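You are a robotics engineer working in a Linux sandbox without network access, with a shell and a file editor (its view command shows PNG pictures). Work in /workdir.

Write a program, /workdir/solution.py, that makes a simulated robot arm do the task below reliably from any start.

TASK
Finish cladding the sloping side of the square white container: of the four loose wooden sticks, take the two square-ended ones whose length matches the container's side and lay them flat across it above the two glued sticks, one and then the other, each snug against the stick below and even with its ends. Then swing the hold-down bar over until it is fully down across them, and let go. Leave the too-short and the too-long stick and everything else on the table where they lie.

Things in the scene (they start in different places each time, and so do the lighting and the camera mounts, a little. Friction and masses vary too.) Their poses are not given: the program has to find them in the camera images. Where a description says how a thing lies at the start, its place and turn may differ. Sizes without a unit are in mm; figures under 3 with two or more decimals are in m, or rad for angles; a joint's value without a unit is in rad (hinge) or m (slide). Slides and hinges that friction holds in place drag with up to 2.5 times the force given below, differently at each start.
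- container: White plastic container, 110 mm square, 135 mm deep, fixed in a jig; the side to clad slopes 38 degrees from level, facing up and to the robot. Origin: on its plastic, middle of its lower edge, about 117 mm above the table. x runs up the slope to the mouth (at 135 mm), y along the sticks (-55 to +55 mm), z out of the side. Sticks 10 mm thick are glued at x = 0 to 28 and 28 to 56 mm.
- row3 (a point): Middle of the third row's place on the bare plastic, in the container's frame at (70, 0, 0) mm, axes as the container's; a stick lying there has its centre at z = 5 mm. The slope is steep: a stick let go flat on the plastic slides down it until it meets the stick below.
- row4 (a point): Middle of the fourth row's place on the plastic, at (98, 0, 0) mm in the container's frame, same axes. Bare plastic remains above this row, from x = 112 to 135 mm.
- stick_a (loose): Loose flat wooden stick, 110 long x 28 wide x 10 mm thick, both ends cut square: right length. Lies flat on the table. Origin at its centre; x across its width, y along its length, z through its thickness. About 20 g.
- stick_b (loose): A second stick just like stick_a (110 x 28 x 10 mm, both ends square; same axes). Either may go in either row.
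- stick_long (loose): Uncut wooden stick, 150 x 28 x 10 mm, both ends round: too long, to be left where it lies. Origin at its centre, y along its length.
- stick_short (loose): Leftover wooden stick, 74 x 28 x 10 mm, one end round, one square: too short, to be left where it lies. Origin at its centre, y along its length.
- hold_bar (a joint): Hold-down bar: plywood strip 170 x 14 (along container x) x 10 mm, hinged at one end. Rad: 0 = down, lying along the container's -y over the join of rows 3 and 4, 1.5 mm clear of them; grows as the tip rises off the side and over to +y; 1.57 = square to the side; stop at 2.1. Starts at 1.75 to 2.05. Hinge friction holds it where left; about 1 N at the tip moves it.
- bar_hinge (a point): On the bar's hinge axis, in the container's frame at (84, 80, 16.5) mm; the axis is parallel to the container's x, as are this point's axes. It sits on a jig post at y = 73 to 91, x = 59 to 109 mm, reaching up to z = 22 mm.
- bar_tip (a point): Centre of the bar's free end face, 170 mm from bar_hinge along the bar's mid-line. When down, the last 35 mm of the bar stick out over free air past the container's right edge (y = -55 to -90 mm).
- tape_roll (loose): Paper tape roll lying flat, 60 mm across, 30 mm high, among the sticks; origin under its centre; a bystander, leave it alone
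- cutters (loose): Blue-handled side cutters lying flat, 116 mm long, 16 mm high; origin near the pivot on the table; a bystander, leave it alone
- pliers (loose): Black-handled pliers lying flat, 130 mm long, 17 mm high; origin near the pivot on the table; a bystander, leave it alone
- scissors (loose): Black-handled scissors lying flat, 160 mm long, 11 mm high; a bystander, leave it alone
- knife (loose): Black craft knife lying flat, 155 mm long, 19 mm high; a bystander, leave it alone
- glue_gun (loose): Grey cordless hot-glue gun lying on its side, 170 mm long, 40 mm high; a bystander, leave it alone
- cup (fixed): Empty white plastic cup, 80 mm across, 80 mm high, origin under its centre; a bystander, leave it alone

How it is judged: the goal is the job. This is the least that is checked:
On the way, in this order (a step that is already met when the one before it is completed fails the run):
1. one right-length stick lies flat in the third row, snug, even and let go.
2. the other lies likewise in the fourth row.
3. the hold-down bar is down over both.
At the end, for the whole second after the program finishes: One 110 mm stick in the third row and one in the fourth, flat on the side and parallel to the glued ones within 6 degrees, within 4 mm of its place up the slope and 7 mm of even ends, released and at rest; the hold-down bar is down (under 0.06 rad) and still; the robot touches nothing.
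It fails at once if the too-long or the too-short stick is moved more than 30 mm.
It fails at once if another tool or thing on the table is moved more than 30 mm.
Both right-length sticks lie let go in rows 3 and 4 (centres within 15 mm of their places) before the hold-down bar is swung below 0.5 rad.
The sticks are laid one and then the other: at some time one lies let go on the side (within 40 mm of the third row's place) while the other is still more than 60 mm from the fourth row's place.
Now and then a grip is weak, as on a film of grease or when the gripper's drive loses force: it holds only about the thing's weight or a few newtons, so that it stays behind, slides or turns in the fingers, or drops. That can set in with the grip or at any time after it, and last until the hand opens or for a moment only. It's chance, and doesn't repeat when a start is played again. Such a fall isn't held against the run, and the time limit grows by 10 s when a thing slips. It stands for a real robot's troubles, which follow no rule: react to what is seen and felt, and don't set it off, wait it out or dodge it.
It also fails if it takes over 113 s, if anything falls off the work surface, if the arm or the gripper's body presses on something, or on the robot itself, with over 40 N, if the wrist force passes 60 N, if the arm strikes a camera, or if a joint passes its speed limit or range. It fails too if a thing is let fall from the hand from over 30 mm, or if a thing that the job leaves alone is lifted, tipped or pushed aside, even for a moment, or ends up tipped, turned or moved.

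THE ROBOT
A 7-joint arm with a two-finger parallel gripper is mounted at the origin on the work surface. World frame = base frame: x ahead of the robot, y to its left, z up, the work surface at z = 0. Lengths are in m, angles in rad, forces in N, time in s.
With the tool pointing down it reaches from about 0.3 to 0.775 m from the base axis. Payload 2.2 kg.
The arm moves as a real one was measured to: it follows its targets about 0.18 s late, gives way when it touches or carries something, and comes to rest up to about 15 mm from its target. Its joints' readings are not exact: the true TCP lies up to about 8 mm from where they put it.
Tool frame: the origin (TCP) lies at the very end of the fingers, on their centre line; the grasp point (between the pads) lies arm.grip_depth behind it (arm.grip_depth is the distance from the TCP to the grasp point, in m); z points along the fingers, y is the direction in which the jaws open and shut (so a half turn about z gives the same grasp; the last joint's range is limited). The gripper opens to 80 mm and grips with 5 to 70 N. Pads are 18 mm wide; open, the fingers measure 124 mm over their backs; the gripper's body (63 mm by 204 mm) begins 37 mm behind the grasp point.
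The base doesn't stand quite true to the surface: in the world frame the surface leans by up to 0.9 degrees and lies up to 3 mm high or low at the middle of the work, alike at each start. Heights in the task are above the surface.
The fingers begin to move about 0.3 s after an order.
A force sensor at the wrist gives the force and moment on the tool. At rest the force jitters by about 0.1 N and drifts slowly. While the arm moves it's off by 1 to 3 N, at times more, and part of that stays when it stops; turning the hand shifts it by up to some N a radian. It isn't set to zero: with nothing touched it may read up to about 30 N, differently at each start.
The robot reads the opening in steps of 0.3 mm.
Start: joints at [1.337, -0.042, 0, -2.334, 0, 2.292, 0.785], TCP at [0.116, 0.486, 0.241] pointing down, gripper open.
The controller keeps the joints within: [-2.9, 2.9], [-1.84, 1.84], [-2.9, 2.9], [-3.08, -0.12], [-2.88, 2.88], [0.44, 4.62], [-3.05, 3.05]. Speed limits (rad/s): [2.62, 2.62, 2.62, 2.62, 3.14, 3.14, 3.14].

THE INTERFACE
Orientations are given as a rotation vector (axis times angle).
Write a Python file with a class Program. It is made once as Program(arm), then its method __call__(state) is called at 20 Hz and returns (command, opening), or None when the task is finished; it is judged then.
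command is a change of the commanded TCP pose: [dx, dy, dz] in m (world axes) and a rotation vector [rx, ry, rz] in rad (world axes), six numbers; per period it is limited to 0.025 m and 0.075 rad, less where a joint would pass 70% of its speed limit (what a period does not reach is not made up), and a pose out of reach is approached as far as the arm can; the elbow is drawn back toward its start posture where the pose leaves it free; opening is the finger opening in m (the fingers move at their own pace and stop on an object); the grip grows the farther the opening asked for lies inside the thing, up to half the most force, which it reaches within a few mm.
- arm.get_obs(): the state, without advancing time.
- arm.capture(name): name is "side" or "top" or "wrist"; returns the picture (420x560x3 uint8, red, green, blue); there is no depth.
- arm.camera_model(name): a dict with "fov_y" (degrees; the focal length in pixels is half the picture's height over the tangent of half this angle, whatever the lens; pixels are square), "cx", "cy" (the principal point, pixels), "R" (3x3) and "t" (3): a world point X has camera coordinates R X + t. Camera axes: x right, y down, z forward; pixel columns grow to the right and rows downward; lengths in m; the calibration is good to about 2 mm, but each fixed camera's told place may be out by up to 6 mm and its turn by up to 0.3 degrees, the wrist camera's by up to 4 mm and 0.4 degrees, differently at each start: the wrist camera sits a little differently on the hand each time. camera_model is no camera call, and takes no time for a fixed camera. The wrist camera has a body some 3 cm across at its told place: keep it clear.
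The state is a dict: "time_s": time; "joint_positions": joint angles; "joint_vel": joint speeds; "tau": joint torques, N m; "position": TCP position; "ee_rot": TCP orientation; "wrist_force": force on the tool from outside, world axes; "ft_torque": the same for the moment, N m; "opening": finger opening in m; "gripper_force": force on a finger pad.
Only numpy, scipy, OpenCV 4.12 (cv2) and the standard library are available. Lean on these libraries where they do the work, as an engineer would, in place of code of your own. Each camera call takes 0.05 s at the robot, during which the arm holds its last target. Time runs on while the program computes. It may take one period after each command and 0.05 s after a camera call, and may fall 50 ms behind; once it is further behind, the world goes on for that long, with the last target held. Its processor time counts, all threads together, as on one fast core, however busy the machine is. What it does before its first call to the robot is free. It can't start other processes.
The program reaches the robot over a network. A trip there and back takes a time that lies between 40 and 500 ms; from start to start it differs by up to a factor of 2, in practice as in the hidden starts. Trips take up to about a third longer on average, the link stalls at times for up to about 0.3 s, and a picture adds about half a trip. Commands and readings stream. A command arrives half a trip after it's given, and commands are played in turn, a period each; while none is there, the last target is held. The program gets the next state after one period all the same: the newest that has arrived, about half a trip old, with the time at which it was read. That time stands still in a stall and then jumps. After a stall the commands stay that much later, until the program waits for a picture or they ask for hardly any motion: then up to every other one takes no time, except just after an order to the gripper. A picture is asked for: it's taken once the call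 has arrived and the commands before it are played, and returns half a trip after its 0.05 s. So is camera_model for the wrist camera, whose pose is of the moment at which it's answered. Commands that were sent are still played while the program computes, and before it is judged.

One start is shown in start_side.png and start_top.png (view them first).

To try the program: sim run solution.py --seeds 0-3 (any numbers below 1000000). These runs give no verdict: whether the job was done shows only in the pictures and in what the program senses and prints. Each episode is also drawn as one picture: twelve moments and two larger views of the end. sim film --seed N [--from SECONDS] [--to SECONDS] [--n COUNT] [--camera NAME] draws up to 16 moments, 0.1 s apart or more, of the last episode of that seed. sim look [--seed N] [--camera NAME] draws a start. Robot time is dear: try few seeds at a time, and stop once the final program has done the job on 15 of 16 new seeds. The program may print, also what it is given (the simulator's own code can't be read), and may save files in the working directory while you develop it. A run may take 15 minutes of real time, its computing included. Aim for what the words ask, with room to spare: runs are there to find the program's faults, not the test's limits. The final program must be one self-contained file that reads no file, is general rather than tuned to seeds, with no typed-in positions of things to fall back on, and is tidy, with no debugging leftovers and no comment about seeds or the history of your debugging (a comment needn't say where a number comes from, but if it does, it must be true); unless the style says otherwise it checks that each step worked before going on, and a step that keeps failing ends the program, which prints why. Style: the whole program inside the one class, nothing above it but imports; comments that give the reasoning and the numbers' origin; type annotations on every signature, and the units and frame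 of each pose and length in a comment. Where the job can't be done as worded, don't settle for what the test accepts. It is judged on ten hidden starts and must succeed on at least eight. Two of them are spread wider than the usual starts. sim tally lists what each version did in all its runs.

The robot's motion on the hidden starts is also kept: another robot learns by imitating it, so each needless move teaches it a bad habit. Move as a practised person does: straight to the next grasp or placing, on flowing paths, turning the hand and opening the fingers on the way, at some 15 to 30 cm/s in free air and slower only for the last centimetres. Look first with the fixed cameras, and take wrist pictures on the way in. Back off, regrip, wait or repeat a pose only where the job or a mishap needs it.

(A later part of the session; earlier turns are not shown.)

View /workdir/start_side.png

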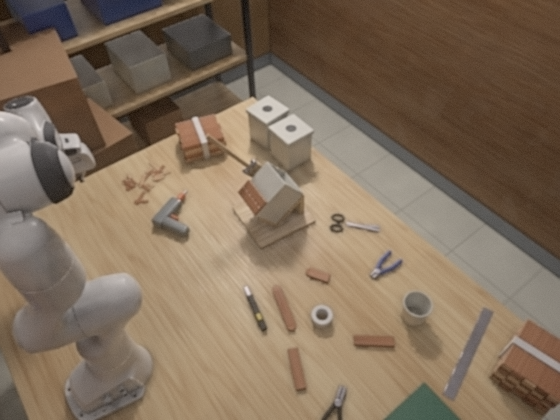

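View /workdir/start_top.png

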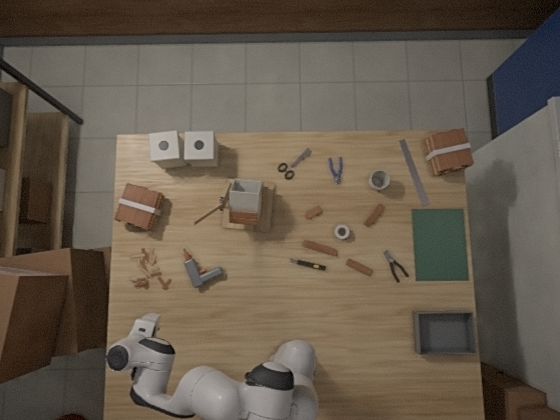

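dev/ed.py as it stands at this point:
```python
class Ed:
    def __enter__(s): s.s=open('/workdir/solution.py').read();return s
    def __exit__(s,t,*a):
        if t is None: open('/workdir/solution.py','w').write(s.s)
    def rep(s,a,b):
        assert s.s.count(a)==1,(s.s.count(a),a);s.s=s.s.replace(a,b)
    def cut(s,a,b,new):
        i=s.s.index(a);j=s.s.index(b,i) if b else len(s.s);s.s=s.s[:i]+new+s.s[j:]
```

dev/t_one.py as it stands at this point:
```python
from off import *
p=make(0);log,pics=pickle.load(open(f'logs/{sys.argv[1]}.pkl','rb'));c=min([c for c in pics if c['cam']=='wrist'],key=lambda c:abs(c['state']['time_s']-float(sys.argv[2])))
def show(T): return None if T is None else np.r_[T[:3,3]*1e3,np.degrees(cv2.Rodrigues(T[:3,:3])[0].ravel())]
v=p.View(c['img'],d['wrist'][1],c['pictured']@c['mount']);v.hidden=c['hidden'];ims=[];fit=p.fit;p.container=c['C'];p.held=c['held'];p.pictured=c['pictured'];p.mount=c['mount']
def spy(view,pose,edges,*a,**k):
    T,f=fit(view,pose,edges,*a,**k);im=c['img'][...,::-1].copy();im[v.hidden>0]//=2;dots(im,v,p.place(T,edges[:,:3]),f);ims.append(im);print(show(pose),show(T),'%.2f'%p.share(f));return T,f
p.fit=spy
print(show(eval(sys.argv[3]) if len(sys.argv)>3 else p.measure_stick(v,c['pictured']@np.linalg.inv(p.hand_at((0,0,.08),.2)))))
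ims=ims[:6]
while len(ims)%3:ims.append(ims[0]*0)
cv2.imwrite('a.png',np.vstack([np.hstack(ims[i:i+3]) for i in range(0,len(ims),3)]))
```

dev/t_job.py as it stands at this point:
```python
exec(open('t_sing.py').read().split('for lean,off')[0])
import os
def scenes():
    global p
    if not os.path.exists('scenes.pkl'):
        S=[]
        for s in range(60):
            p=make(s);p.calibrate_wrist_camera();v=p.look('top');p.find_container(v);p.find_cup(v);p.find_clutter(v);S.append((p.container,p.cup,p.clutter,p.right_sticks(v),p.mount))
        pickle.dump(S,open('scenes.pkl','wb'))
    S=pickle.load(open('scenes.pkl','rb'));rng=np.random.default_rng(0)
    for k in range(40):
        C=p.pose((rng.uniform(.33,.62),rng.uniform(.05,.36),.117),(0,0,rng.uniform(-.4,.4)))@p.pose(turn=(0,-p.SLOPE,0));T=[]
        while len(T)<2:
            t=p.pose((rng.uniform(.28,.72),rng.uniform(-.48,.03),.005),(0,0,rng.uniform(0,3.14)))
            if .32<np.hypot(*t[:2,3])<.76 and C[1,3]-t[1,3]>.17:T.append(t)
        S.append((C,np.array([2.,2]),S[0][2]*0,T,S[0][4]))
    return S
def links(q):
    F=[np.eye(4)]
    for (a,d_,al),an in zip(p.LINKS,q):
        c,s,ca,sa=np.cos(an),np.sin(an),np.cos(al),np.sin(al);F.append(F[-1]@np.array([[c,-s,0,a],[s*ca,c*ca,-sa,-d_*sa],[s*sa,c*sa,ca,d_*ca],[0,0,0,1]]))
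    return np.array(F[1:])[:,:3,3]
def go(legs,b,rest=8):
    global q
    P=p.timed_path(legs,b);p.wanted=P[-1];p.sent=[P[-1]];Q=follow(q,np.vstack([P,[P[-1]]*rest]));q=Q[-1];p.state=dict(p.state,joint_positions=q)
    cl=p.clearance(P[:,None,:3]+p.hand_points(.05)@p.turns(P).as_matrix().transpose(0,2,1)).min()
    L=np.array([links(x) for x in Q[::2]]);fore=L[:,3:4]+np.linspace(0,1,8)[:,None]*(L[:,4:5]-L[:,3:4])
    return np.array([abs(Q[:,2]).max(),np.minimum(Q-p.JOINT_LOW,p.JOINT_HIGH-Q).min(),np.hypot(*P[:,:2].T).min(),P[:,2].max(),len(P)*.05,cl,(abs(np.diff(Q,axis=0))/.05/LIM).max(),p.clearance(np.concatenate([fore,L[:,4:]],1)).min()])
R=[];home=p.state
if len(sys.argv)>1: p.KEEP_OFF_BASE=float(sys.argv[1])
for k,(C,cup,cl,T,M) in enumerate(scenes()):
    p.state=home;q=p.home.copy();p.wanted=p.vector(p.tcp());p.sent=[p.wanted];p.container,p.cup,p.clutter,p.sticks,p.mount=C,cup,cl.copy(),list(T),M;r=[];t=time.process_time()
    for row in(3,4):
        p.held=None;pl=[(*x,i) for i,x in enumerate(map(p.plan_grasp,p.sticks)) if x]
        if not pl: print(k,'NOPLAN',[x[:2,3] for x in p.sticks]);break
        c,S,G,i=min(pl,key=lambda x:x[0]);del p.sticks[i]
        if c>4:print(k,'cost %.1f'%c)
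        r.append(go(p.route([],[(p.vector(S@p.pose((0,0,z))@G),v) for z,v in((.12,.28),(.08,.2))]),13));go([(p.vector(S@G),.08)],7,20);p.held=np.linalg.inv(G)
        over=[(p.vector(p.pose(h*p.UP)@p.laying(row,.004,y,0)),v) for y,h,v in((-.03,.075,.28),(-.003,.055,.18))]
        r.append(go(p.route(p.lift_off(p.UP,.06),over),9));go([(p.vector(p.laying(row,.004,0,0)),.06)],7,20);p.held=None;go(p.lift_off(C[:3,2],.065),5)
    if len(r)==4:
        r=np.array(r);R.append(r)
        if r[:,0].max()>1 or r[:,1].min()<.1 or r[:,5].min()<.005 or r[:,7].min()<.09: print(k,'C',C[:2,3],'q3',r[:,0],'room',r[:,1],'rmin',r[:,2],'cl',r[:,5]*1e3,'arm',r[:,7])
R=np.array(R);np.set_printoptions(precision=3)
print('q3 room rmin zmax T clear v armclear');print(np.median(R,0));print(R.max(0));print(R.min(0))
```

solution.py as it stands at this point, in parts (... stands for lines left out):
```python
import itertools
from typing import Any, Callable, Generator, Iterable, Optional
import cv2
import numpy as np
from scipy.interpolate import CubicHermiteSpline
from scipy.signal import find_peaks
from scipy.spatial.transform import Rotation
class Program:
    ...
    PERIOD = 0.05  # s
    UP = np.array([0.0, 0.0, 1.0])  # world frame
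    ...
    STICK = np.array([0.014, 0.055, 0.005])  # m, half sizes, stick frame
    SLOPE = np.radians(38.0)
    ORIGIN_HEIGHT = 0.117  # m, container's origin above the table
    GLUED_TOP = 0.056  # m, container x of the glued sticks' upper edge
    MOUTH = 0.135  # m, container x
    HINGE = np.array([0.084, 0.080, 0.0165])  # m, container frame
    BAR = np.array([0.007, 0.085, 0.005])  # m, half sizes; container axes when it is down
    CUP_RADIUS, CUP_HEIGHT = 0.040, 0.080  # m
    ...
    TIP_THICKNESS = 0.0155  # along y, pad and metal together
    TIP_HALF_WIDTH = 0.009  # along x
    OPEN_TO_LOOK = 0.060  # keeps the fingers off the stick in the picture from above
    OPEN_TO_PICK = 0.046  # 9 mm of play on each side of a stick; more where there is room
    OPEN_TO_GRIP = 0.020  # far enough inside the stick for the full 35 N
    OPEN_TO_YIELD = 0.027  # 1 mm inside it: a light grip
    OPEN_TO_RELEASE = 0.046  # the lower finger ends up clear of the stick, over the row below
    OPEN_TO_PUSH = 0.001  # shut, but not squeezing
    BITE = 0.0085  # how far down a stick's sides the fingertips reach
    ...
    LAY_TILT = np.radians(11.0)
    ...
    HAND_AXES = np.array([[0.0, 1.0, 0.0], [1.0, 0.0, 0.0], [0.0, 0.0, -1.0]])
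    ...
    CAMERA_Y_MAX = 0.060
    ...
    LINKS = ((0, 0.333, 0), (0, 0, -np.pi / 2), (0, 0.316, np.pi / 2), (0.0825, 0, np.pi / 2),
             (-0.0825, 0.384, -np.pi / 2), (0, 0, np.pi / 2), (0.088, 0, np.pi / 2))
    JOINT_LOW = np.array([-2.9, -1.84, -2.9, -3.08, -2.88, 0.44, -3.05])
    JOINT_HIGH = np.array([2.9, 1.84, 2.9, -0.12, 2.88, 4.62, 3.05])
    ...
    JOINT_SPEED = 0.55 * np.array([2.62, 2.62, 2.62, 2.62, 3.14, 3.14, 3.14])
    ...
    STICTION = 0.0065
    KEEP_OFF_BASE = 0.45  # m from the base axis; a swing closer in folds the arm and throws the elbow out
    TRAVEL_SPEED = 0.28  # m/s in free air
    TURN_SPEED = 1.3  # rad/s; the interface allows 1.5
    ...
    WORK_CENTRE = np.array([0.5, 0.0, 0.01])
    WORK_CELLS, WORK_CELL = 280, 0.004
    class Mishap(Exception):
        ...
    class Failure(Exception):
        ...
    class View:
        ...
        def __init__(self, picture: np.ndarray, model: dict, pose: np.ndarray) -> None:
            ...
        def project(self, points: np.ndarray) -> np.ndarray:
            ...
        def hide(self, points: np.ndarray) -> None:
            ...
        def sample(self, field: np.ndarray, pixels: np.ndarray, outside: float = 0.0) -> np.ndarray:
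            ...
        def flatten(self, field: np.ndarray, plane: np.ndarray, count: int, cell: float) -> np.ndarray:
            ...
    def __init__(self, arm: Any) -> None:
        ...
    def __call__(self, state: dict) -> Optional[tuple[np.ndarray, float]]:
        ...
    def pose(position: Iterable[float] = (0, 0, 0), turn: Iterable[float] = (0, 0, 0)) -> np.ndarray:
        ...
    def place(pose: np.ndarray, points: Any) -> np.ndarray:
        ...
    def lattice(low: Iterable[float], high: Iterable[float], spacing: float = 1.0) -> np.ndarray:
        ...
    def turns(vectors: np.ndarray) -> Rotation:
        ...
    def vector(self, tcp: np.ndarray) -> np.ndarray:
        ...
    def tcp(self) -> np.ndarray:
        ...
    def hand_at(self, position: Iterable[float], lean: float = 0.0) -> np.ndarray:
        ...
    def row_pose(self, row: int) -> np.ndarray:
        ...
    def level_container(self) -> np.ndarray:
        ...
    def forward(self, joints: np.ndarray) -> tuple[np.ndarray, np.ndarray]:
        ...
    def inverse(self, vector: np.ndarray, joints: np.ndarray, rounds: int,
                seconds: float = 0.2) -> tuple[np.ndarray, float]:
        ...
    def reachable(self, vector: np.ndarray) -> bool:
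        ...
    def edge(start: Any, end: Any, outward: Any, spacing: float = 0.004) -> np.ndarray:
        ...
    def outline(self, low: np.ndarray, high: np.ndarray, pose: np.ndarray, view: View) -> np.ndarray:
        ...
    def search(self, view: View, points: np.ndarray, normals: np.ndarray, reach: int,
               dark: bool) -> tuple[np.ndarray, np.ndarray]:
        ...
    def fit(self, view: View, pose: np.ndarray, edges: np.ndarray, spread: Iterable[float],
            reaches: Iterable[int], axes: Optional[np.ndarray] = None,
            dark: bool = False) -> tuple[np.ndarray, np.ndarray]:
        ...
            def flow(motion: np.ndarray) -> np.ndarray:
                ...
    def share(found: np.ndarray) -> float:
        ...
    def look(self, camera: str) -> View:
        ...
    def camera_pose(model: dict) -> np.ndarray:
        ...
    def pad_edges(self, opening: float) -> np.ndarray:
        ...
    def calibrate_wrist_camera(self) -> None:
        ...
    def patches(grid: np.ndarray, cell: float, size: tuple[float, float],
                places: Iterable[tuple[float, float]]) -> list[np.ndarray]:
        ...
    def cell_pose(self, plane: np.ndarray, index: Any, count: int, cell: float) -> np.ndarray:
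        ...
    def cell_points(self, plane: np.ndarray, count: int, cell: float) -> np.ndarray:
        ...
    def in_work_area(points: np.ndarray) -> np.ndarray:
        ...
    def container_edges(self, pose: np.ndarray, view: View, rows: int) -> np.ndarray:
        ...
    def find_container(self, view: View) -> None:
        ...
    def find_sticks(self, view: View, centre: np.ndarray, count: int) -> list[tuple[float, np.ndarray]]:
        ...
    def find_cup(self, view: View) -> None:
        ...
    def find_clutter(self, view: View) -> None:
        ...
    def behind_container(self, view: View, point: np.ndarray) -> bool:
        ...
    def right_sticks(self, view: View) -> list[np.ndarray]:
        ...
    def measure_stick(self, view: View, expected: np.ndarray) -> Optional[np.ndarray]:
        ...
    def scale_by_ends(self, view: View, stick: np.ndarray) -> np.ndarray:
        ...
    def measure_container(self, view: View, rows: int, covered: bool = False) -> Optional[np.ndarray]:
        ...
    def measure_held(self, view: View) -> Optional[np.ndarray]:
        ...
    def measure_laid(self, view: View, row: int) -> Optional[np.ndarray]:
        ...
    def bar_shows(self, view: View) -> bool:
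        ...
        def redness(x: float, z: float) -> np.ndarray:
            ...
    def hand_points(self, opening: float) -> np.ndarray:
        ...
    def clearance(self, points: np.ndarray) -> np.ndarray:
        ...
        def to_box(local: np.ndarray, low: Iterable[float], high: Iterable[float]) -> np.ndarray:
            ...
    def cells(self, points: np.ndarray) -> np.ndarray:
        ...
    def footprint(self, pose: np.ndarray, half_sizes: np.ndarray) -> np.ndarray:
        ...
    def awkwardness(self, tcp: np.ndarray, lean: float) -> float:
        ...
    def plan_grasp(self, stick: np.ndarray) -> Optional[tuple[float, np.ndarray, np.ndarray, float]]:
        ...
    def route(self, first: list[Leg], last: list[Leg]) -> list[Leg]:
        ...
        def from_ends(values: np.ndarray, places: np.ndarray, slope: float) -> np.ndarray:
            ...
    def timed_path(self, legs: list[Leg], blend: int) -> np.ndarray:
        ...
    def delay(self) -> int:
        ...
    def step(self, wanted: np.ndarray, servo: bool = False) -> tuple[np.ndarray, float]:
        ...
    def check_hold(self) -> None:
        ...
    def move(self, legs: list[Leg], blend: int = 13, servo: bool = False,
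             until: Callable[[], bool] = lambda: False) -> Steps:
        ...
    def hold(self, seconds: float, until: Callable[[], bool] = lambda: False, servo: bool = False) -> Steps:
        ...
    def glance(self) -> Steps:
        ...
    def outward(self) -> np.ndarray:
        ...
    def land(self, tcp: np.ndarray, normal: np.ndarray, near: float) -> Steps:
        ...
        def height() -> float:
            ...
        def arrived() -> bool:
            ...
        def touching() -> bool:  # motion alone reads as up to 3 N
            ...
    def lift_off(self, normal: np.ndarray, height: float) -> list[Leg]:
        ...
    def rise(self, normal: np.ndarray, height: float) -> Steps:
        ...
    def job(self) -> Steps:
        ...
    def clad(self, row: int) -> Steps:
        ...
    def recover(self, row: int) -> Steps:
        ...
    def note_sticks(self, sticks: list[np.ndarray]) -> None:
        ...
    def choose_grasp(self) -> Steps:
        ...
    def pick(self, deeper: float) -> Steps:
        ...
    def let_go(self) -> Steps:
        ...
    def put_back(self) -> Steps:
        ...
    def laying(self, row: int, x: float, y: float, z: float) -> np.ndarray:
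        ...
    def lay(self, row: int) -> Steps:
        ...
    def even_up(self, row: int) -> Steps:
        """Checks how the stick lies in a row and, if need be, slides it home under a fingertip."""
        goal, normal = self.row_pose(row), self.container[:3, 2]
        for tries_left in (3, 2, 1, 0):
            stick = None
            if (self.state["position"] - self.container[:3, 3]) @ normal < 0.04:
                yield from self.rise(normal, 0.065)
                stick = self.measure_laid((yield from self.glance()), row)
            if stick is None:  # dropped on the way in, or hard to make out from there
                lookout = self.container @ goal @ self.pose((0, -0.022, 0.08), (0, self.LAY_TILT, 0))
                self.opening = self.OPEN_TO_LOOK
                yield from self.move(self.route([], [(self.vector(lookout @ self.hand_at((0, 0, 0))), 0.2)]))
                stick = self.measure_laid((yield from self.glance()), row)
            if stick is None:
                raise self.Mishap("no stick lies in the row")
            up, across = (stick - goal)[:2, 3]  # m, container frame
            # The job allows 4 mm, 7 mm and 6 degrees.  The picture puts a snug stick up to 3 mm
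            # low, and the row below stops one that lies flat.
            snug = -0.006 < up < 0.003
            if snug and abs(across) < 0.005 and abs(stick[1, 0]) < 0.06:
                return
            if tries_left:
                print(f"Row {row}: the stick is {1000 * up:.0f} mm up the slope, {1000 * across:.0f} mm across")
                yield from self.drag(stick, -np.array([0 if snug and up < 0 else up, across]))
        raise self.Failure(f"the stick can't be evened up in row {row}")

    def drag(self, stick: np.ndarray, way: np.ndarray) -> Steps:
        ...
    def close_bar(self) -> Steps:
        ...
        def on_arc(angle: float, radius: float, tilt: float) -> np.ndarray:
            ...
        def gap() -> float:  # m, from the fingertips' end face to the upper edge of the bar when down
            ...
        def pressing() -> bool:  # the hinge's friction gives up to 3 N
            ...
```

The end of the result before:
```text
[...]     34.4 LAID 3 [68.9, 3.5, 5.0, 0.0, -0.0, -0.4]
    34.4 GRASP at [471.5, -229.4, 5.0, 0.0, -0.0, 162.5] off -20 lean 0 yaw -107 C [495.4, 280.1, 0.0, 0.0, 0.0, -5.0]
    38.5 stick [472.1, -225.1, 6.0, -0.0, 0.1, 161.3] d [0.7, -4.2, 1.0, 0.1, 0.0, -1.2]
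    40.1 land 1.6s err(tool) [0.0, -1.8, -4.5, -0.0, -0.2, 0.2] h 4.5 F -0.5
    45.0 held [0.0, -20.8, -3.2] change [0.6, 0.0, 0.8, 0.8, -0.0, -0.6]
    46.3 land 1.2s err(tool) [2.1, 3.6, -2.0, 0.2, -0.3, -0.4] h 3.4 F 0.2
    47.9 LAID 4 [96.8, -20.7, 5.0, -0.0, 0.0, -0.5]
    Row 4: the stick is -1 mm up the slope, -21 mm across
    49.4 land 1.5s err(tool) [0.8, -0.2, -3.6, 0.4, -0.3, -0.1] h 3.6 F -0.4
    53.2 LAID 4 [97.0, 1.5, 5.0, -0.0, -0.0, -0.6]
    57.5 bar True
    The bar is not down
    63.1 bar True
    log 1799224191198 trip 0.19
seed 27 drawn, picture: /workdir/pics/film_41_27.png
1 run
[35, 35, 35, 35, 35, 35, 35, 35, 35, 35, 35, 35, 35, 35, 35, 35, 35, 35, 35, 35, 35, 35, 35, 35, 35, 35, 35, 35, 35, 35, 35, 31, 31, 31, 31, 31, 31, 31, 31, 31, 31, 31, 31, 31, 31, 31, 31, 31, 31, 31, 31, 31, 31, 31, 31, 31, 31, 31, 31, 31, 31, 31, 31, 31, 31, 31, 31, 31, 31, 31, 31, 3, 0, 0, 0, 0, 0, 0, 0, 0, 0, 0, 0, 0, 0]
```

```bash
cd /workdir && cat > dev/e11.py <<'E'
import sys; sys.path.insert(0,'dev')
from ed import Ed
with Ed() as e:
    R=e.rep
    R('''    OPEN_TO_YIELD = 0.027  # 1 mm inside it: a light grip
''','')
    R('''        # High enough for a stick that hangs down, which a light grip lets turn on the table.''','''        # High enough for a stick that hangs down, and slow since it may meet the table early.''')
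    R('''        self.opening = self.OPEN_TO_YIELD
        yield from self.hold(self.delay() * self.PERIOD)
        yield from self.land(tcp, self.UP, 0.003)''','''        yield from self.hold(self.delay() * self.PERIOD)
        yield from self.land(tcp, self.UP, 0.003, 0.04)''')
    R('''normal: np.ndarray, near: float) -> Steps:
        """Comes down along a surface's normal (world frame) onto a TCP pose.
''','''normal: np.ndarray, near: float, speed: float = 0.16) -> Steps:
        """Comes down against a direction (world frame) onto a TCP pose, at some m/s at first.
''')
    R('''        def touching() -> bool:  # motion alone reads as up to 3 N
            return (self.state["wrist_force"] - unloaded) @ normal > 5.0''','''        def touching() -> bool:  # slow motion alone reads as up to 3 N, faster motion as more
            return (self.state["wrist_force"] - unloaded) @ normal > (5.0 if height() < 0.03 else 12.0)''')
    R('''        legs = [(goal + max(0.4 * height(), 0.012) * rise, 0.16), (goal + 0.012 * rise, 0.10), (goal, 0.025)]
        yield from self.move(legs, 7, True, lambda: touching() and height() < 0.03)''','''        legs = [(goal + max(0.4 * height(), 0.012) * rise, speed), (goal + 0.012 * rise, min(speed, 0.1)),
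                (goal, 0.025)]
        yield from self.move(legs, 7, True, touching)''')
E
python dev/e11.py; python - <<'E'
import pickle,glob
for f in sorted(glob.glob('dev/logs/*'))[17:]:
    log,_=pickle.load(open(f,'rb'));print(f[-10:-4],[('%.1f'%l['time_s'],round(l['gripper_force'])) for l in log if 'lay/move' in l['tag'] and l['gripper_force']<25 and l['opening']>.026][:14])
E
cd dev; python t_one.py 1799224191198 24.7 "np.linalg.inv(p.held)@p.measure_held(v)"; python t_one.py 1799224191198 24.7 "np.linalg.inv(p.held)@p.measure_held(v)" >/dev/null
```

View /workdir/dev/a.png

```text
034768 [('8.6', 20), ('8.6', 8), ('8.7', 7), ('8.7', 7), ('8.8', 7), ('8.8', 7), ('8.8', 7), ('8.9', 7), ('8.9', 7), ('9.0', 7), ('9.0', 7), ('9.1', 7), ('9.1', 7), ('9.2', 7)]
036667 [('22.6', 4)]
040585 [('7.2', 6), ('7.3', 2), ('7.3', 1), ('7.4', 1), ('7.4', 1), ('7.5', 1), ('7.5', 1), ('7.6', 1), ('7.6', 1), ('7.7', 1), ('7.7', 1), ('7.8', 1), ('7.8', 1)]
052875 [('8.7', 5), ('8.8', 1), ('8.8', 1), ('8.9', 1), ('8.9', 1), ('9.0', 1), ('9.0', 1), ('9.1', 1), ('9.2', 1), ('9.2', 1), ('9.2', 1), ('9.3', 1), ('26.0', 15), ('26.1', 1)]
213242 [('9.2', 16), ('9.3', 0), ('9.3', 0), ('9.4', 0), ('9.4', 0), ('9.5', 0), ('9.5', 0), ('9.6', 0)]
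217920 [('21.1', 0), ('21.2', 0), ('21.2', 0), ('28.6', 17)]
220501 []
228140 []
380509 []
380952 []
382482 []
483143 []
485801 []
493810 []
867852 []
873613 [('25.2', 4), ('25.3', 2)]
899281 [('8.9', 19), ('35.2', 6), ('35.3', 2)]
024450 [('8.8', 19), ('42.3', 7), ('42.4', 5), ('42.4', 5), ('42.5', 5), ('42.5', 5), ('42.5', 5), ('42.6', 5), ('42.6', 5), ('42.7', 5), ('42.7', 5), ('42.8', 5), ('42.8', 5)]
025504 []
191198 [('24.1', 20), ('24.1', 3)]
[538.9 263.9 225.2  -0.8 -25.9  -2.5] [540.5 267.0 222.8  -7.7 -25.7  -3.6] 0.98
[ 0.3  3.2 -2.8 -6.9  0.0  0.4]
```

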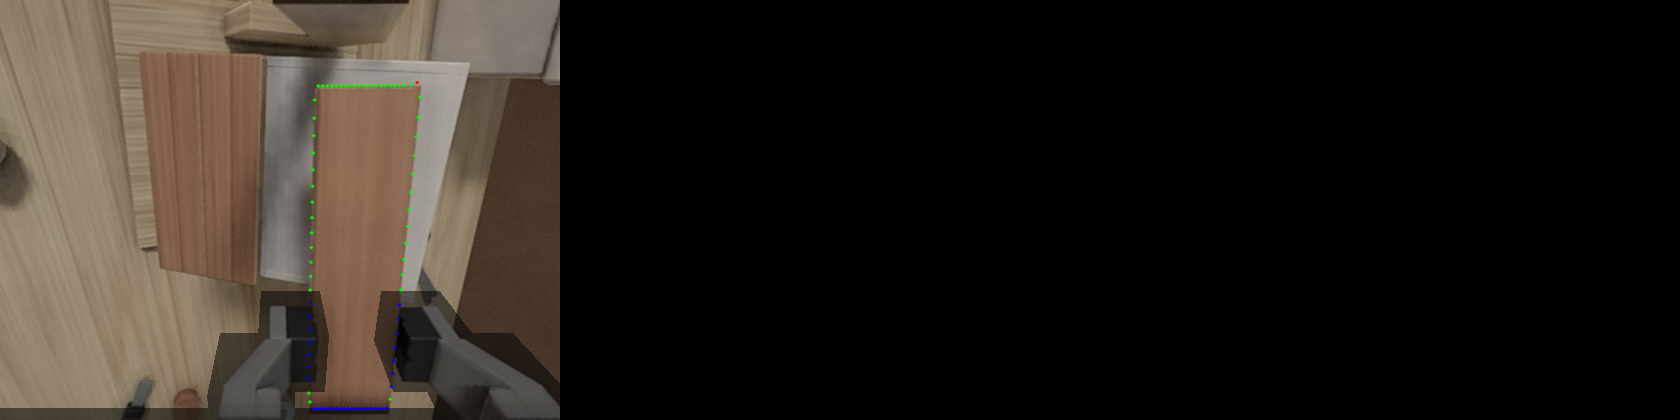

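```bash
cd /workdir && cat > dev/e12.py <<'E'
import sys; sys.path.insert(0,'dev')
from ed import Ed
with Ed() as e:
    R=e.rep
    R('''            # The job allows 4 mm''','''            print(f"Row {row}: the stick is {1000 * up:.0f} mm up the slope, {1000 * across:.0f} mm across")
            # The job allows 4 mm''')
    R('''                print(f"Row {row}: the stick is {1000 * up:.0f} mm up the slope, {1000 * across:.0f} mm across")
                yield from self.drag''','''                yield from self.drag''')
    R('''and down:
                return''','''and down:
                print("The bar is down")
                return''')
E
python dev/e12.py; cd dev; rm scenes.pkl; sed -i 's/c,S,G,i=min/c,S,G,_,i=min/' t_job.py; python t_job.py; python -c "
import pickle;print([len(s[3]) for s in pickle.load(open('scenes.pkl','rb'))])"; cd ..; sed -n 160,800p solution.py
```

```text
9 cost 4.5
20 cost 4.6
26 cost 5.4
28 cost 6.3
38 cost 4.5
39 cost 4.4
60 C [0.51 0.13] q3 [0.47 0.15 0.16 0.12] room [0.59 0.63 0.56 0.72] rmin [0.45 0.53 0.52 0.57] cl [53.13 24.32 29.79 24.04] arm [0.19 0.16 0.12 0.08]
64 C [0.50 0.15] q3 [0.70 0.17 0.06 0.21] room [0.40 0.39 0.08 0.08] rmin [0.39 0.38 0.31 0.30] cl [39.67 29.34 35.87 28.41] arm [0.24 0.17 0.19 0.17]
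q3 room rmin zmax T clear v armclear
[[0.620 0.542 0.448 0.332 4.150 0.047 0.360 0.221]
 [0.183 0.565 0.502 0.239 2.650 0.025 0.341 0.161]
 [0.262 0.503 0.491 0.221 2.600 0.032 0.334 0.170]
 [0.212 0.586 0.534 0.255 2.850 0.030 0.312 0.163]]
[[0.903 0.720 0.449 0.394 5.350 0.123 0.672 0.280]
 [0.760 0.973 0.650 0.392 3.900 0.029 0.604 0.181]
 [0.711 0.861 0.614 0.271 3.450 0.060 0.563 0.198]
 [0.723 1.028 0.660 0.394 4.300 0.038 0.558 0.186]]
[[0.328 0.370 0.353 0.240 3.100 0.026 0.180 0.145]
 [0.071 0.222 0.343 0.233 2.100 0.023 0.163 0.112]
 [0.030 0.080 0.311 0.219 1.500 0.025 0.159 0.121]
 [0.012 0.077 0.301 0.250 2.050 0.012 0.165 0.080]]
[2, 2, 2, 2, 2, 2, 2, 2, 2, 2, 2, 2, 2, 2, 2, 2, 2, 2, 2, 2, 2, 2, 2, 2, 2, 2, 2, 2, 2, 2, 2, 2, 2, 2, 2, 2, 2, 2, 2, 2, 2, 2, 2, 2, 2, 2, 2, 2, 2, 2, 2, 2, 2, 2, 2, 2, 2, 2, 2, 2]

    @staticmethod
    def pose(position: Iterable[float] = (0, 0, 0), turn: Iterable[float] = (0, 0, 0)) -> np.ndarray:
        """4x4 matrix of a position (m) and a rotation vector (rad) in a common frame."""
        matrix = np.eye(4)
        matrix[:3, :3] = cv2.Rodrigues(np.array(turn, float))[0]
        matrix[:3, 3] = position
        return matrix

    @staticmethod
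    def place(pose: np.ndarray, points: Any) -> np.ndarray:
        """Points (m) given in a pose's own frame, in the frame that the pose is given in."""
        return np.asarray(points) @ pose[:3, :3].T + pose[:3, 3]

    @staticmethod
    def lattice(low: Iterable[float], high: Iterable[float], spacing: float = 1.0) -> np.ndarray:
        """Points (m) that fill an axis-parallel box; by default only its corners."""
        axes = [np.linspace(a, b, int(abs(b - a) / spacing) + 2) for a, b in zip(low, high)]
        return np.array(list(itertools.product(*axes)))

    @staticmethod
    def turns(vectors: np.ndarray) -> Rotation:
        """TCP orientations of one or more hand vectors."""
        tilt, half_yaw = np.zeros_like(vectors[..., :3]), vectors[..., 3] / 2
        tilt[..., :2] = vectors[..., 4:]
        down = np.stack([np.cos(half_yaw), np.sin(half_yaw), 0 * half_yaw, 0 * half_yaw], -1)
        return Rotation.from_rotvec(tilt) * Rotation.from_quat(down)

    def vector(self, tcp: np.ndarray) -> np.ndarray:
        """Hand vector of a TCP pose, with the yaw in the range the last joint covers."""
        axis = np.cross(self.UP, -tcp[:3, 2])
        tilt = axis / np.sinc(np.arccos(np.clip(-tcp[2, 2], -1, 1)) / np.pi)
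        across = self.pose(turn=-tilt)[:3, :3] @ tcp[:3, 0]
        middle = np.arctan2(tcp[1, 3], tcp[0, 3]) + np.pi / 4  # the yaw with the last joint at 0
        yaw = middle + (np.arctan2(across[1], across[0]) - middle + np.pi) % (2 * np.pi) - np.pi
        return np.r_[tcp[:3, 3], yaw, tilt[:2]]

    def tcp(self) -> np.ndarray:
        """TCP pose as last read."""
        return self.pose(self.state["position"], self.state["ee_rot"])

    def hand_at(self, position: Iterable[float], lean: float = 0.0) -> np.ndarray:
        """TCP pose in a stick's or the container's frame, the wrist leaning toward -y."""
        tcp = self.pose(position, (lean, 0, 0))
        tcp[:3, :3] = tcp[:3, :3] @ self.HAND_AXES
        return tcp

    def row_pose(self, row: int) -> np.ndarray:
        """Pose of a stick lying in row 3 or 4, in the container's frame."""
        return self.pose(((2 * row - 1) * self.STICK[0], 0, self.STICK[2]))

    def level_container(self) -> np.ndarray:
        """Pose on the table under the container's origin, with z up and y along the sticks."""
        yaw = np.arctan2(-self.container[0, 1], self.container[1, 1])
        return self.pose((*self.container[:2, 3], 0), yaw * self.UP)

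    def forward(self, joints: np.ndarray) -> tuple[np.ndarray, np.ndarray]:
        """TCP pose and 6x7 Jacobian (world axes) at some joint angles."""
        frames = [np.eye(4)]
        for (a, d, alpha), angle in zip(self.LINKS, joints):
            c, s, ca, sa = np.cos(angle), np.sin(angle), np.cos(alpha), np.sin(alpha)
            frames.append(frames[-1] @ np.array([[c, -s, 0, a], [s * ca, c * ca, -sa, -d * sa],
                                                 [s * sa, c * sa, ca, d * ca], [0, 0, 0, 1]]))
        links, tcp = np.array(frames[1:]), frames[-1] @ self.flange
        axes = links[:, :3, 2]
        return tcp, np.c_[np.cross(axes, tcp[:3, 3] - links[:, :3, 3]), axes].T

    def inverse(self, vector: np.ndarray, joints: np.ndarray, rounds: int,
                seconds: float = 0.2) -> tuple[np.ndarray, float]:
        """Joint angles for a hand vector, from a guess, and the last round's miss in m.

        Like the controller it draws joint 3 home; in logged runs that takes about 1 s.
        """
        goal, share = self.turns(vector).as_matrix(), min(seconds, 0.5)
        for _ in range(rounds):
            tcp, jacobian = self.forward(joints)
            error = np.r_[vector[:3] - tcp[:3, 3], cv2.Rodrigues(goal @ tcp[:3, :3].T)[0].ravel()]
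            solver = jacobian.T @ np.linalg.inv(jacobian @ jacobian.T + 1e-4 * np.eye(6))
            pull = np.array([0, 0, share * (self.home[2] - joints[2]), 0, 0, 0, 0])
            joints = joints + np.clip(pull + solver @ (error - jacobian @ pull), -0.5, 0.5)
        return joints, float(np.linalg.norm(error[:3]))

    def reachable(self, vector: np.ndarray) -> bool:
        """Whether the arm gets to a hand vector with its elbow bent and no joint at a limit."""
        guess = self.home.copy()
        guess[0] = np.arctan2(vector[1], vector[0])
        guess[6] = guess[0] + np.pi / 4 - vector[3]
        joints, miss = self.inverse(vector, guess, 10)
        room = np.minimum(joints - self.JOINT_LOW, self.JOINT_HIGH - joints).min()
        return miss < 0.002 and room > 0.12 and joints[3] < -0.75

    # ------------------------------------------------------------------ fitting edges

    @staticmethod
    def edge(start: Any, end: Any, outward: Any, spacing: float = 0.004) -> np.ndarray:
        """Rows [point, direction, outward] (m, a thing's frame) along one of its edges.

        Outward is where the picture gets less red, or brighter for the black pads.
        """
        start, span = np.array(start, float), np.subtract(end, start)
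        count = max(int(np.linalg.norm(span) / spacing), 2)
        points = start + np.outer((np.arange(count) + 0.75) / (count + 0.5), span)
        return np.c_[points, np.tile(np.r_[span / np.linalg.norm(span), outward], (count, 1))]

    def outline(self, low: np.ndarray, high: np.ndarray, pose: np.ndarray, view: View) -> np.ndarray:
        """Edges on the silhouette of a box whose corners (m) are given in a pose's frame."""
        eye, bounds, edges = self.place(np.linalg.inv(pose), view.eye), {-1: low, 1: high}, []
        for (i, j), si, sj in itertools.product(((0, 1), (0, 2), (1, 2)), (-1, 1), (-1, 1)):
            if (si * (eye[i] - bounds[si][i]) > 0) != (sj * (eye[j] - bounds[sj][j]) > 0):
                start, end, outward = np.array(low), np.array(high), np.zeros(3)
                start[[i, j]] = end[[i, j]] = bounds[si][i], bounds[sj][j]
                outward[[i, j]] = si, sj
                # Short ends get as many points as long sides, for they set the scale.
                spacing = 0.005 if j == 1 else np.linalg.norm(end - start) / 20
                edges.append(self.edge(start, end, outward, spacing))
        return np.vstack(edges)

    def search(self, view: View, points: np.ndarray, normals: np.ndarray, reach: int,
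               dark: bool) -> tuple[np.ndarray, np.ndarray]:
        """Offset (pixels) of the best edge along each normal, and its weight from 0 to 1."""
        offsets = np.arange(-reach - 2, reach + 3)
        pixels = points[:, None] + offsets[:, None] * normals[:, None]
        rgb = view.sample(view.rgb, pixels, 1.0)
        mean, change = rgb.mean(1, keepdims=True), np.gradient(rgb, axis=1)
        if dark:
            slope = 0.2 * change.sum(2) / mean.sum(2)
        else:
            # The slope of the redness, weighted so that it peaks at the middle of a blurred
            # edge however bright its two sides are.
            slope = rgb[..., 0] * change[..., 1] - rgb[..., 1] * change[..., 0]
            slope /= mean[..., 0] * mean[..., 1]
        masked = view.sample(view.hidden, pixels, 1.0) > 0
        slope[cv2.dilate(masked.astype(np.uint8), np.ones((1, 5), np.uint8)) > 0] = 0
        nearness = 1 - 0.5 * (offsets / (reach + 2)) ** 2
        best = (slope * nearness)[:, 2:-2].argmax(1) + 2
        before, peak, after = (slope[np.arange(len(best)), best + k] for k in (-1, 0, 1))
        fraction = np.clip(0.5 * (before - after) / np.minimum(before - 2 * peak + after, -1e-6), -1, 1)
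        # A stick's edge gives about 0.05 a pixel, grain and noise under 0.01.
        weight = np.clip((peak - 0.008) / 0.012, 0, 1)
        return offsets[best] + fraction, np.where(masked[:, reach + 2], -1, weight)

    def fit(self, view: View, pose: np.ndarray, edges: np.ndarray, spread: Iterable[float],
            reaches: Iterable[int], axes: Optional[np.ndarray] = None,
            dark: bool = False) -> tuple[np.ndarray, np.ndarray]:
        """Moves a thing's pose until its edges lie on those in the picture.

        Spread is how far the guess may be out (m, rad) along and about the given axes (the
        world's by default); reaches are the search widths (pixels) of successive rounds.
        Also returns for each edge point 1 if it was found, 0 if not and NaN if out of sight.
        """
        axes = np.eye(3) if axes is None else axes
        spread, total = np.array(spread), np.zeros(6)
        for reach in reaches:
            points = self.place(pose, edges[:, :3])
            pixels = view.project(points)

            def flow(motion: np.ndarray) -> np.ndarray:
                return (view.project(points + 1e-5 * motion) - pixels) / 1e-5

            normals = flow(edges[:, 3:6] @ pose[:3, :3].T)[:, ::-1] * (1, -1)
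            normals /= np.linalg.norm(normals, axis=1, keepdims=True) + 1e-9
            normals *= np.sign((normals * flow(edges[:, 6:] @ pose[:3, :3].T)).sum(1, keepdims=True))
            motions = [*axes.T, *(np.cross(axis, points - pose[:3, 3]) for axis in axes.T)]
            jacobian = np.stack([(flow(motion) * normals).sum(1) for motion in motions], 1) * spread
            offsets, found = self.search(view, pixels, normals, reach, dark)
            change = np.zeros(6)
            for scale in np.geomspace(reach, max(reach / 8, 0.6), 5):  # ever harder on outliers
                weights = np.maximum(found, 0) / (1 + ((offsets - jacobian @ change) / scale) ** 2) ** 2
                change = np.linalg.solve((jacobian.T * weights) @ jacobian + np.eye(6),
                                         jacobian.T @ (weights * offsets) - total)
            total += change
            moved = self.pose(pose[:3, 3] + axes @ (change * spread)[:3], axes @ (change * spread)[3:])
            moved[:3, :3] = moved[:3, :3] @ pose[:3, :3]
            pose = moved
        return pose, np.where(found < 0, np.nan, (found > 0.3) & (abs(offsets - jacobian @ change) < 2.5))

    @staticmethod
    def share(found: np.ndarray) -> float:
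        """The share of the edge points in sight that were found."""
        return float(np.nansum(found) / max(np.isfinite(found).sum(), 1))

    # ------------------------------------------------------------------ seeing

    def look(self, camera: str) -> View:
        """Takes a picture.  In a wrist picture the fingers are masked."""
        before = self.arm.get_obs()
        picture = self.arm.capture(camera)
        self.state, self.stalled = self.arm.get_obs(), 0
        self.trips.append((self.state["time_s"] - before["time_s"] - 0.05) / 1.5)
        self.sent = [self.sent[-1]] * 40
        if camera != "wrist":
            model = self.arm.camera_model(camera)
            correction = self.pose((*self.drift, 0)) if camera == "top" else np.eye(4)
            return self.View(picture, model, correction @ self.camera_pose(model))
        # The arm is still settling, and the picture is half its 0.05 s and half a trip older than the state.
        times = [before["time_s"], max(self.state["time_s"], before["time_s"] + 0.01)]
        joints = CubicHermiteSpline(times, [before["joint_positions"], self.state["joint_positions"]],
                                    [before["joint_vel"], self.state["joint_vel"]])
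        self.pictured, _ = self.forward(joints(max(times[1] - 0.025 - np.median(self.trips) / 2, times[0])))
        view = self.View(picture, self.lens, self.pictured @ self.mount)
        view.hidden[-12:] = 1  # the gripper's body may reach into the last rows
        inner = self.state["opening"] / 2
        tip = self.lattice((-0.011, inner - 0.003, -0.020), (0.011, inner + 0.017, 0.001))
        shank = self.lattice((-0.012, inner + 0.008, -0.040), (0.012, inner + 0.028, -0.020))
        for part, side in itertools.product((tip, shank), (-1, 1)):
            view.hide(self.place(self.pictured, part * (1, side, 1)))
        return view

    @staticmethod
    def camera_pose(model: dict) -> np.ndarray:
        """Pose of a camera as its model tells it."""
        return np.linalg.inv(np.vstack([np.c_[model["R"], model["t"]], (0, 0, 0, 1)]))

    def pad_edges(self, opening: float) -> np.ndarray:
        """The edges of the black pads that the wrist camera sees, in the tool frame."""
        # A pad's outer corners (m), fitted to pictures from 60 starts with the camera's
        # mean error taken as zero: at the fingertip, then the two at the pad's back.
        tip, front, rear = np.array([(0.0052, 0.0113, 0), (0.0087, 0.0092, -0.018),
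                                     (-0.0095, 0.0087, -0.018)]) + (0, opening / 2, 0)
        inward = np.array([0, -0.001, 0])
        right = np.vstack([self.edge(*line, spacing=0.0012) for line in (
            (tip + inward, tip + 8 * inward, (0, 0, 1)),
            (rear + inward, rear + 8 * inward, (-1, 0, 0)),
            (0.9 * tip + 0.1 * front, 0.1 * tip + 0.9 * front, (0, 1, 0)),
            (0.9 * front + 0.1 * rear, 0.1 * front + 0.9 * rear, (0, 1, 0)))])
        return np.vstack([right, right * np.tile((1, -1, 1), 3)])

    def calibrate_wrist_camera(self) -> None:
        """Corrects the camera's told place on the hand by where it sees the pads."""
        self.lens = self.arm.camera_model("wrist")
        self.mount = np.linalg.inv(self.tcp()) @ self.camera_pose(self.lens)
        view = self.look("wrist")
        view.hidden[:] = 0
        edges, spread = self.pad_edges(self.state["opening"]), (0.004,) * 6
< truncated lines 257-434 >
...s, view)
            stick, found = self.fit(view, guess, edges, (0.001, 0.01, 0.002, 0.05, 0.005, 0.01),
                                    (24, 10, 4, 2), guess[:3, :3])
            if self.share(found) > 0.5 and self.share(found[edges[:, 7] > 0]) > 0.5:
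                return np.linalg.inv(self.pictured) @ stick
        return None

    def measure_laid(self, view: View, row: int) -> Optional[np.ndarray]:
        """Pose in the container's frame of the stick that lies in or near a row."""
        container = self.measure_container(view, row - 1, covered=True)
        if container is None:
            container = self.container
        half, along, fits = self.STICK, np.arange(-30, 100) * 0.001, []
        for x, yaw in itertools.product((0, 0.015, -0.012), (0, 0.25, -0.25)):
            # The upper edge fixes all but the place along the row ...
            stick = container @ self.row_pose(row) @ self.pose((x, 0, 0), yaw * self.UP)
            upper = self.edge(half * (1, -0.7, 1), half * (1, 0.7, 1), (1, 0, 0))
            stick, found = self.fit(view, stick, upper, (0.01, 1e-4, 1e-4, 1e-4, 1e-4, 0.1),
                                    (16, 8, 4, 2), stick[:3, :3])
            # ... which the end under the camera gives: the red stops there.
            strip = np.array([[(x, y, half[2]) for y in along] for x in (0.004, 0.007, 0.01)])
            profile = view.sample(view.redness, view.project(self.place(stick, strip))).mean(0)
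            pale = np.convolve(profile < np.median(profile[30:55]) - 0.09, np.ones(3), "valid") == 3
            if not pale[40:].any():
                continue
            stick = stick @ self.pose((0, along[40 + pale[40:].argmax()] - half[1], 0))
            end = self.edge(half * (-0.3, 1, 1), half * (0.9, 1, 1), (0, 1, 0), 0.002)
            stick, at_end = self.fit(view, stick, end, (1e-4, 0.003, 1e-4, 1e-4, 1e-4, 1e-4),
                                     (5, 2), stick[:3, :3])
            stick = np.linalg.inv(container) @ stick
            is_row_below = stick[0, 3] < self.row_pose(row)[0, 3] - 0.022
            if not is_row_below and self.share(at_end) > 0.4:
                fits.append((self.share(found), stick))
                if fits[-1][0] > 0.8:
                    break
        quality, stick = max(fits, key=lambda fit: fit[0], default=(0, None))
        return stick if quality > 0.6 else None

    def bar_shows(self, view: View) -> bool:
        """Whether a wrist picture shows the pale bar all across the join of rows 3 and 4."""
        def redness(x: float, z: float) -> np.ndarray:
            line = self.place(self.container, self.lattice((x, -0.048, z), (x, 0.02, z), 0.004))
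            return view.sample(view.redness, view.project(line)[None], np.nan)[0]

        x, top = self.HINGE[0], self.HINGE[2] + self.BAR[2]
        return any(np.mean(np.minimum(redness(x + shift - 0.02, 0.01), redness(x + shift + 0.02, 0.01))
                           - redness(x + shift, top) > 0.05) > 0.7 for shift in (0, -0.004, 0.004))

    # ------------------------------------------------------------------ planning

    def hand_points(self, opening: float) -> np.ndarray:
        """Points (m, tool frame) on the fingers, gripper body, camera, wrist and any held stick."""
        half = opening / 2
        ring = [(0.055 * np.cos(a), 0.055 * np.sin(a), z)
                for a in np.arange(0, 2 * np.pi, np.pi / 4) for z in (-0.13, -0.17, -0.21, -0.25)]
        parts = [self.lattice((-0.01, -half - 0.016, 0), (0.01, half + 0.016, -0.018)),
                 self.lattice((-0.032, -0.102, -0.046), (0.032, 0.102, -0.11), 0.035),
                 self.lattice(self.mount[:3, 3] - 0.015, self.mount[:3, 3] + 0.015), ring]
        if self.held is not None:
            parts.append(self.place(self.held, self.lattice(-self.STICK, self.STICK, 0.04)))
        return np.vstack(parts)

    def clearance(self, points: np.ndarray) -> np.ndarray:
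        """Distance (m) from points (m, world frame) to the container, post, raised bar or cup."""
        def to_box(local: np.ndarray, low: Iterable[float], high: Iterable[float]) -> np.ndarray:
            excess = np.maximum(np.subtract(low, local), np.subtract(local, high))
            return np.linalg.norm(np.maximum(excess, 0), axis=-1) + np.minimum(excess.max(-1), 0)

        local = self.place(np.linalg.inv(self.container), points)
        # The wedge that the bar may start in, 1.75 to 2.05 rad, lies along the middle one's line.
        bar = self.place(np.linalg.inv(self.pose(self.HINGE, (-1.9, 0, 0))), local)
        wedge = 0.15 * np.clip(-bar[..., 1], 0, 0.17)
        distances = [to_box(local, (0, -0.055, -0.11), (self.MOUTH, 0.055, 0.01)),
                     to_box(local, (0.059, 0.073, -0.2), (0.109, 0.091, 0.022)),
                     to_box(bar, (-0.007, -0.17, -0.005), (0.007, 0, 0.005)) - wedge,
                     to_box(self.place(np.linalg.inv(self.level_container()), points),  # the jig's supports
                            (0.06, -0.06, 0), (0.175, 0.06, 0.11))]
        radial = np.linalg.norm(points[..., :2] - self.cup, axis=-1) - self.CUP_RADIUS
        distances.append(np.maximum(radial, points[..., 2] - self.CUP_HEIGHT))
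        return np.min(distances, 0)

    def cells(self, points: np.ndarray) -> np.ndarray:
        """(Column, row) in the clutter grid of points (m, world frame)."""
        last = self.WORK_CELLS - 1
        index = (points[..., :2] - self.WORK_CENTRE[:2] - self.drift) / self.WORK_CELL + last / 2
        return np.clip(np.round(index), 0, last).astype(np.int32)

    def footprint(self, pose: np.ndarray, half_sizes: np.ndarray) -> np.ndarray:
        """Outline in the clutter grid of a box (m) centred on a pose."""
        return cv2.convexHull(self.cells(self.place(pose, self.lattice(-half_sizes, half_sizes))))

    def awkwardness(self, tcp: np.ndarray, lean: float) -> float:
        """Cost to the arm of gripping a stick at a TCP pose, and of laying it with that lean (rad)."""
        yaw, radius = self.vector(tcp)[3], np.linalg.norm(tcp[:2, 3])
        last_joint = np.arctan2(tcp[1, 3], tcp[0, 3]) + np.pi / 4 - yaw
        # The joints race when the fingers point along the forearm.  They do so near the base if
        # they point outward, and on the slope unless they are some 12 degrees out of the arm's plane.
        outward = tcp[:2, 2] @ tcp[:2, 3] / radius
        placing = self.container @ self.row_pose(4) @ self.pose(turn=(0, self.LAY_TILT, 0))
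        placing = placing @ self.hand_at((0, 0, 0), lean)
        out_of_plane = np.cross(placing[:3, 3], placing[:3, 2])[2] / np.linalg.norm(placing[:2, 3])
        return (0.4 * abs(yaw - np.pi / 2)  # the placing has about this yaw
                + 5 * max(abs(last_joint) - 2.5, 0)
                + 150 * max(self.KEEP_OFF_BASE - radius, 0) * max(outward, 0)
                + 15 * max(0.2 - abs(out_of_plane), 0))

    def plan_grasp(self, stick: np.ndarray) -> Optional[tuple[float, np.ndarray, np.ndarray, float]]:
        """Cost, the stick's pose with +y toward the camera, the TCP pose in that frame, and the opening (m).

        Leaning the wrist away from the camera, or gripping short of the middle, keeps the
        camera off the raised bar at the placing.  A grip at the middle is preferred.
        """
        clutter = self.clutter.copy()
        cv2.fillConvexPoly(clutter, self.footprint(stick, self.STICK + 0.006), 0)
        plate = self.level_container() @ self.pose((0.075, 0, 0))  # the jig's base has the table's colour
        cv2.fillConvexPoly(clutter, self.footprint(plate, np.array([0.105, 0.095, 0])), 1)
        free = cv2.distanceTransform(1 - clutter, cv2.DIST_L2, 3) * self.WORK_CELL
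        hand, reach = self.hand_points(self.OPEN_TO_PICK), self.OPEN_TO_PICK / 2 + self.TIP_THICKNESS
        tips = self.lattice((-0.009, -reach, 0), (0.009, reach, 0), 0.01)
        options, leans, offsets = [], np.radians((0, 8, 16)), np.arange(-4, 3) * 0.009
        for flip, lean, offset in itertools.product((0, np.pi), leans, offsets):
            height = self.STICK[2] - self.BITE + self.TIP_HALF_WIDTH * np.sin(lean)
            grip = self.hand_at((0, offset, height), lean)
            excess = (grip @ self.mount)[1, 3] - self.CAMERA_Y_MAX
            if excess > 0.009:
                continue
            offset = grip[1, 3] = offset - max(excess, 0)
            turned = stick @ self.pose(turn=flip * self.UP)
            tcp = turned @ grip
            points = self.place(tcp, hand)
            # Room (m) from the whole hand to tall things on its way down, and from its low parts to flat ones.
            tall = self.clearance(np.array([points + up * self.UP for up in (0, 0.04, 0.08)])).min()
            flat = free[tuple(self.cells(self.place(tcp, tips)).T[::-1])].min()
            body = points[(points[:, 2] < 0.036) & (hand[:, 2] < -0.04)]  # low enough for the tape roll
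            flat = free[tuple(self.cells(body).T[::-1])].min(initial=flat)
            # Weights: 10 mm off the middle is as bad as a 50 degree turn or 1.4 mm too little room.
            cost = (35 * abs(offset) + 250 * (max(0.025 - tall, 0) + max(0.012 - flat, 0))
                    + self.awkwardness(tcp, lean))
            if tall > 0.002:
                opening = self.OPEN_TO_PICK + 2 * np.clip(flat - 0.012, 0, 0.004)
                options.append((cost, turned, grip, opening))
        for option in sorted(options, key=lambda option: option[0]):
            if self.reachable(self.vector(option[1] @ option[2])):
                return option
        return None

    def route(self, first: list[Leg], last: list[Leg]) -> list[Leg]:
        """Joins two sets of legs by the shortest arch that keeps the hand clear of everything."""
        def from_ends(values: np.ndarray, places: np.ndarray, slope: float) -> np.ndarray:
            # A floor (m) that rises from the value at either end with the distance from that end.
            return np.min([values[k] + slope * np.linalg.norm(places - places[k], axis=1) for k in (0, -1)], 0)

        start, end = first[-1][0] if first else self.sent[-1], last[0][0]
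        routes = []
        crests = ((0.3, 0.7), (0.15, 0.5), (0.5, 0.85), (0, 0.6), (0.4, 1), (0, 1))  # shares of the way
        for rise, shares in itertools.product(np.arange(0, 0.36, 0.03), crests):
            corners = start + np.outer((0, *shares, 1), end - start)
            corners[1:3, 2] = np.maximum(corners[1:3, 2], min(start[2], end[2]) + rise)
            routes.append((np.linalg.norm(np.diff(corners[:, :3], axis=0), axis=1), corners))
        hand, best = self.hand_points(0.05), (-np.inf, None)
        for lengths, corners in sorted(routes, key=lambda route: route[0].sum()):
            path = np.vstack([start] + [np.linspace(a, b, int(length / 0.03) + 3)[1:]
                                        for a, b, length in zip(corners, corners[1:], lengths)])
            # Bow it away from the base, less so toward an end that lies close in.
            radius = np.linalg.norm(path[:, :2], axis=1)
            least = np.minimum(self.KEEP_OFF_BASE, from_ends(radius, path[:, :2], 0.5))
            path[:, :2] *= np.maximum(least / radius, 1)[:, None]
            points = path[:, None, :3] + hand @ self.turns(path).as_matrix().transpose(0, 2, 1)
            gaps = self.clearance(points).min(1)
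            # 35 mm allows for rounded corners and lag; the two ends are as tight as they are.
            spare = (gaps - np.minimum(0.035, from_ends(gaps, path[:, :3], 0.1) - 0.003)).min()
            best = max(best, (spare, path), key=lambda route: route[0])
            if spare >= 0:
                break
        return first + [(via, self.TRAVEL_SPEED) for via in best[1][1:-1]] + last

    # ------------------------------------------------------------------ moving

    def timed_path(self, legs: list[Leg], blend: int) -> np.ndarray:
        """Hand vectors, one per period, along legs whose corners and ends are eased over some periods."""
        knots, times = [self.wanted], [0.0]
        joints, _ = self.inverse(self.wanted, self.state["joint_positions"], 3, 0.05)
        for goal, speed in legs:
            start = knots[-1]
            distance, angle = np.linalg.norm((goal - start).reshape(2, 3), axis=1)
            time = max(distance / speed, angle / self.TURN_SPEED)
            pieces = int(time / 0.12) + 1
            for knot in np.linspace(start, goal, pieces + 1)[1:]:
                before, (joints, _) = joints, self.inverse(knot, joints, 2, time / pieces / 2)
                knots.append(knot)
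                slowest_joint = (abs(joints - before) / self.JOINT_SPEED).max()
                times.append(times[-1] + max(time / pieces, slowest_joint, 1e-4))
        clock = np.arange(2 - blend, np.ceil(times[-1] / self.PERIOD) + blend) * self.PERIOD
        window = np.hanning(blend + 2)[1:-1]
        return np.stack([np.convolve(np.interp(clock, times, column), window / window.sum(), "valid")
                         for column in np.transpose(knots)], 1)

    def delay(self) -> int:
        """Periods from a command to its effect in the state: a round trip and the arm's lag."""
        return min(round((float(np.median(self.trips)) + 0.22) / self.PERIOD), 20)

    def step(self, wanted: np.ndarray, servo: bool = False) -> tuple[np.ndarray, float]:
        """The command that takes the hand to a hand vector.

        Friction leaves the arm several mm off its target.  With servo set, that offset is
        read from the difference between the state and the command it answers, and taken out.
        """
        if servo and self.fresh:
            # Of the commands that the state may answer, the nearest counts: timing isn't error.
            late = self.delay()
            offsets = np.array(self.sent[-late - 2 - min(self.stalled, 6):2 - late]) - self.vector(self.tcp())
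            offset = offsets[np.linalg.norm((offsets - self.bias)[:, :3], axis=1).argmin()]
            limit = np.repeat((0.003, 0.01), 3)
            self.bias = self.bias + np.clip(0.22 * (offset - self.bias), -limit, limit)
        self.wanted, before = wanted, self.sent[-1]
        self.sent.append(wanted + self.bias)
        turn = self.turns(self.sent[-1]) * self.turns(before).inv()
        return np.r_[self.sent[-1][:3] - before[:3], turn.as_rotvec()], self.opening

    def check_hold(self) -> None:
        """Raises if a gripped stick got away: the fingers then shut further."""
        if self.held is not None and self.state["opening"] < 0.024:
            self.lost, self.held = self.tcp() @ self.held, None
            raise self.Mishap("the stick slipped out of the fingers")

    def move(self, legs: list[Leg], blend: int = 13, servo: bool = False,
             until: Callable[[], bool] = lambda: False) -> Steps:
        """Follows legs; if a held stick is lost, the hand eases to a stop."""
        if not servo:
            self.wanted, self.bias = self.sent[-1], np.zeros(6)
```

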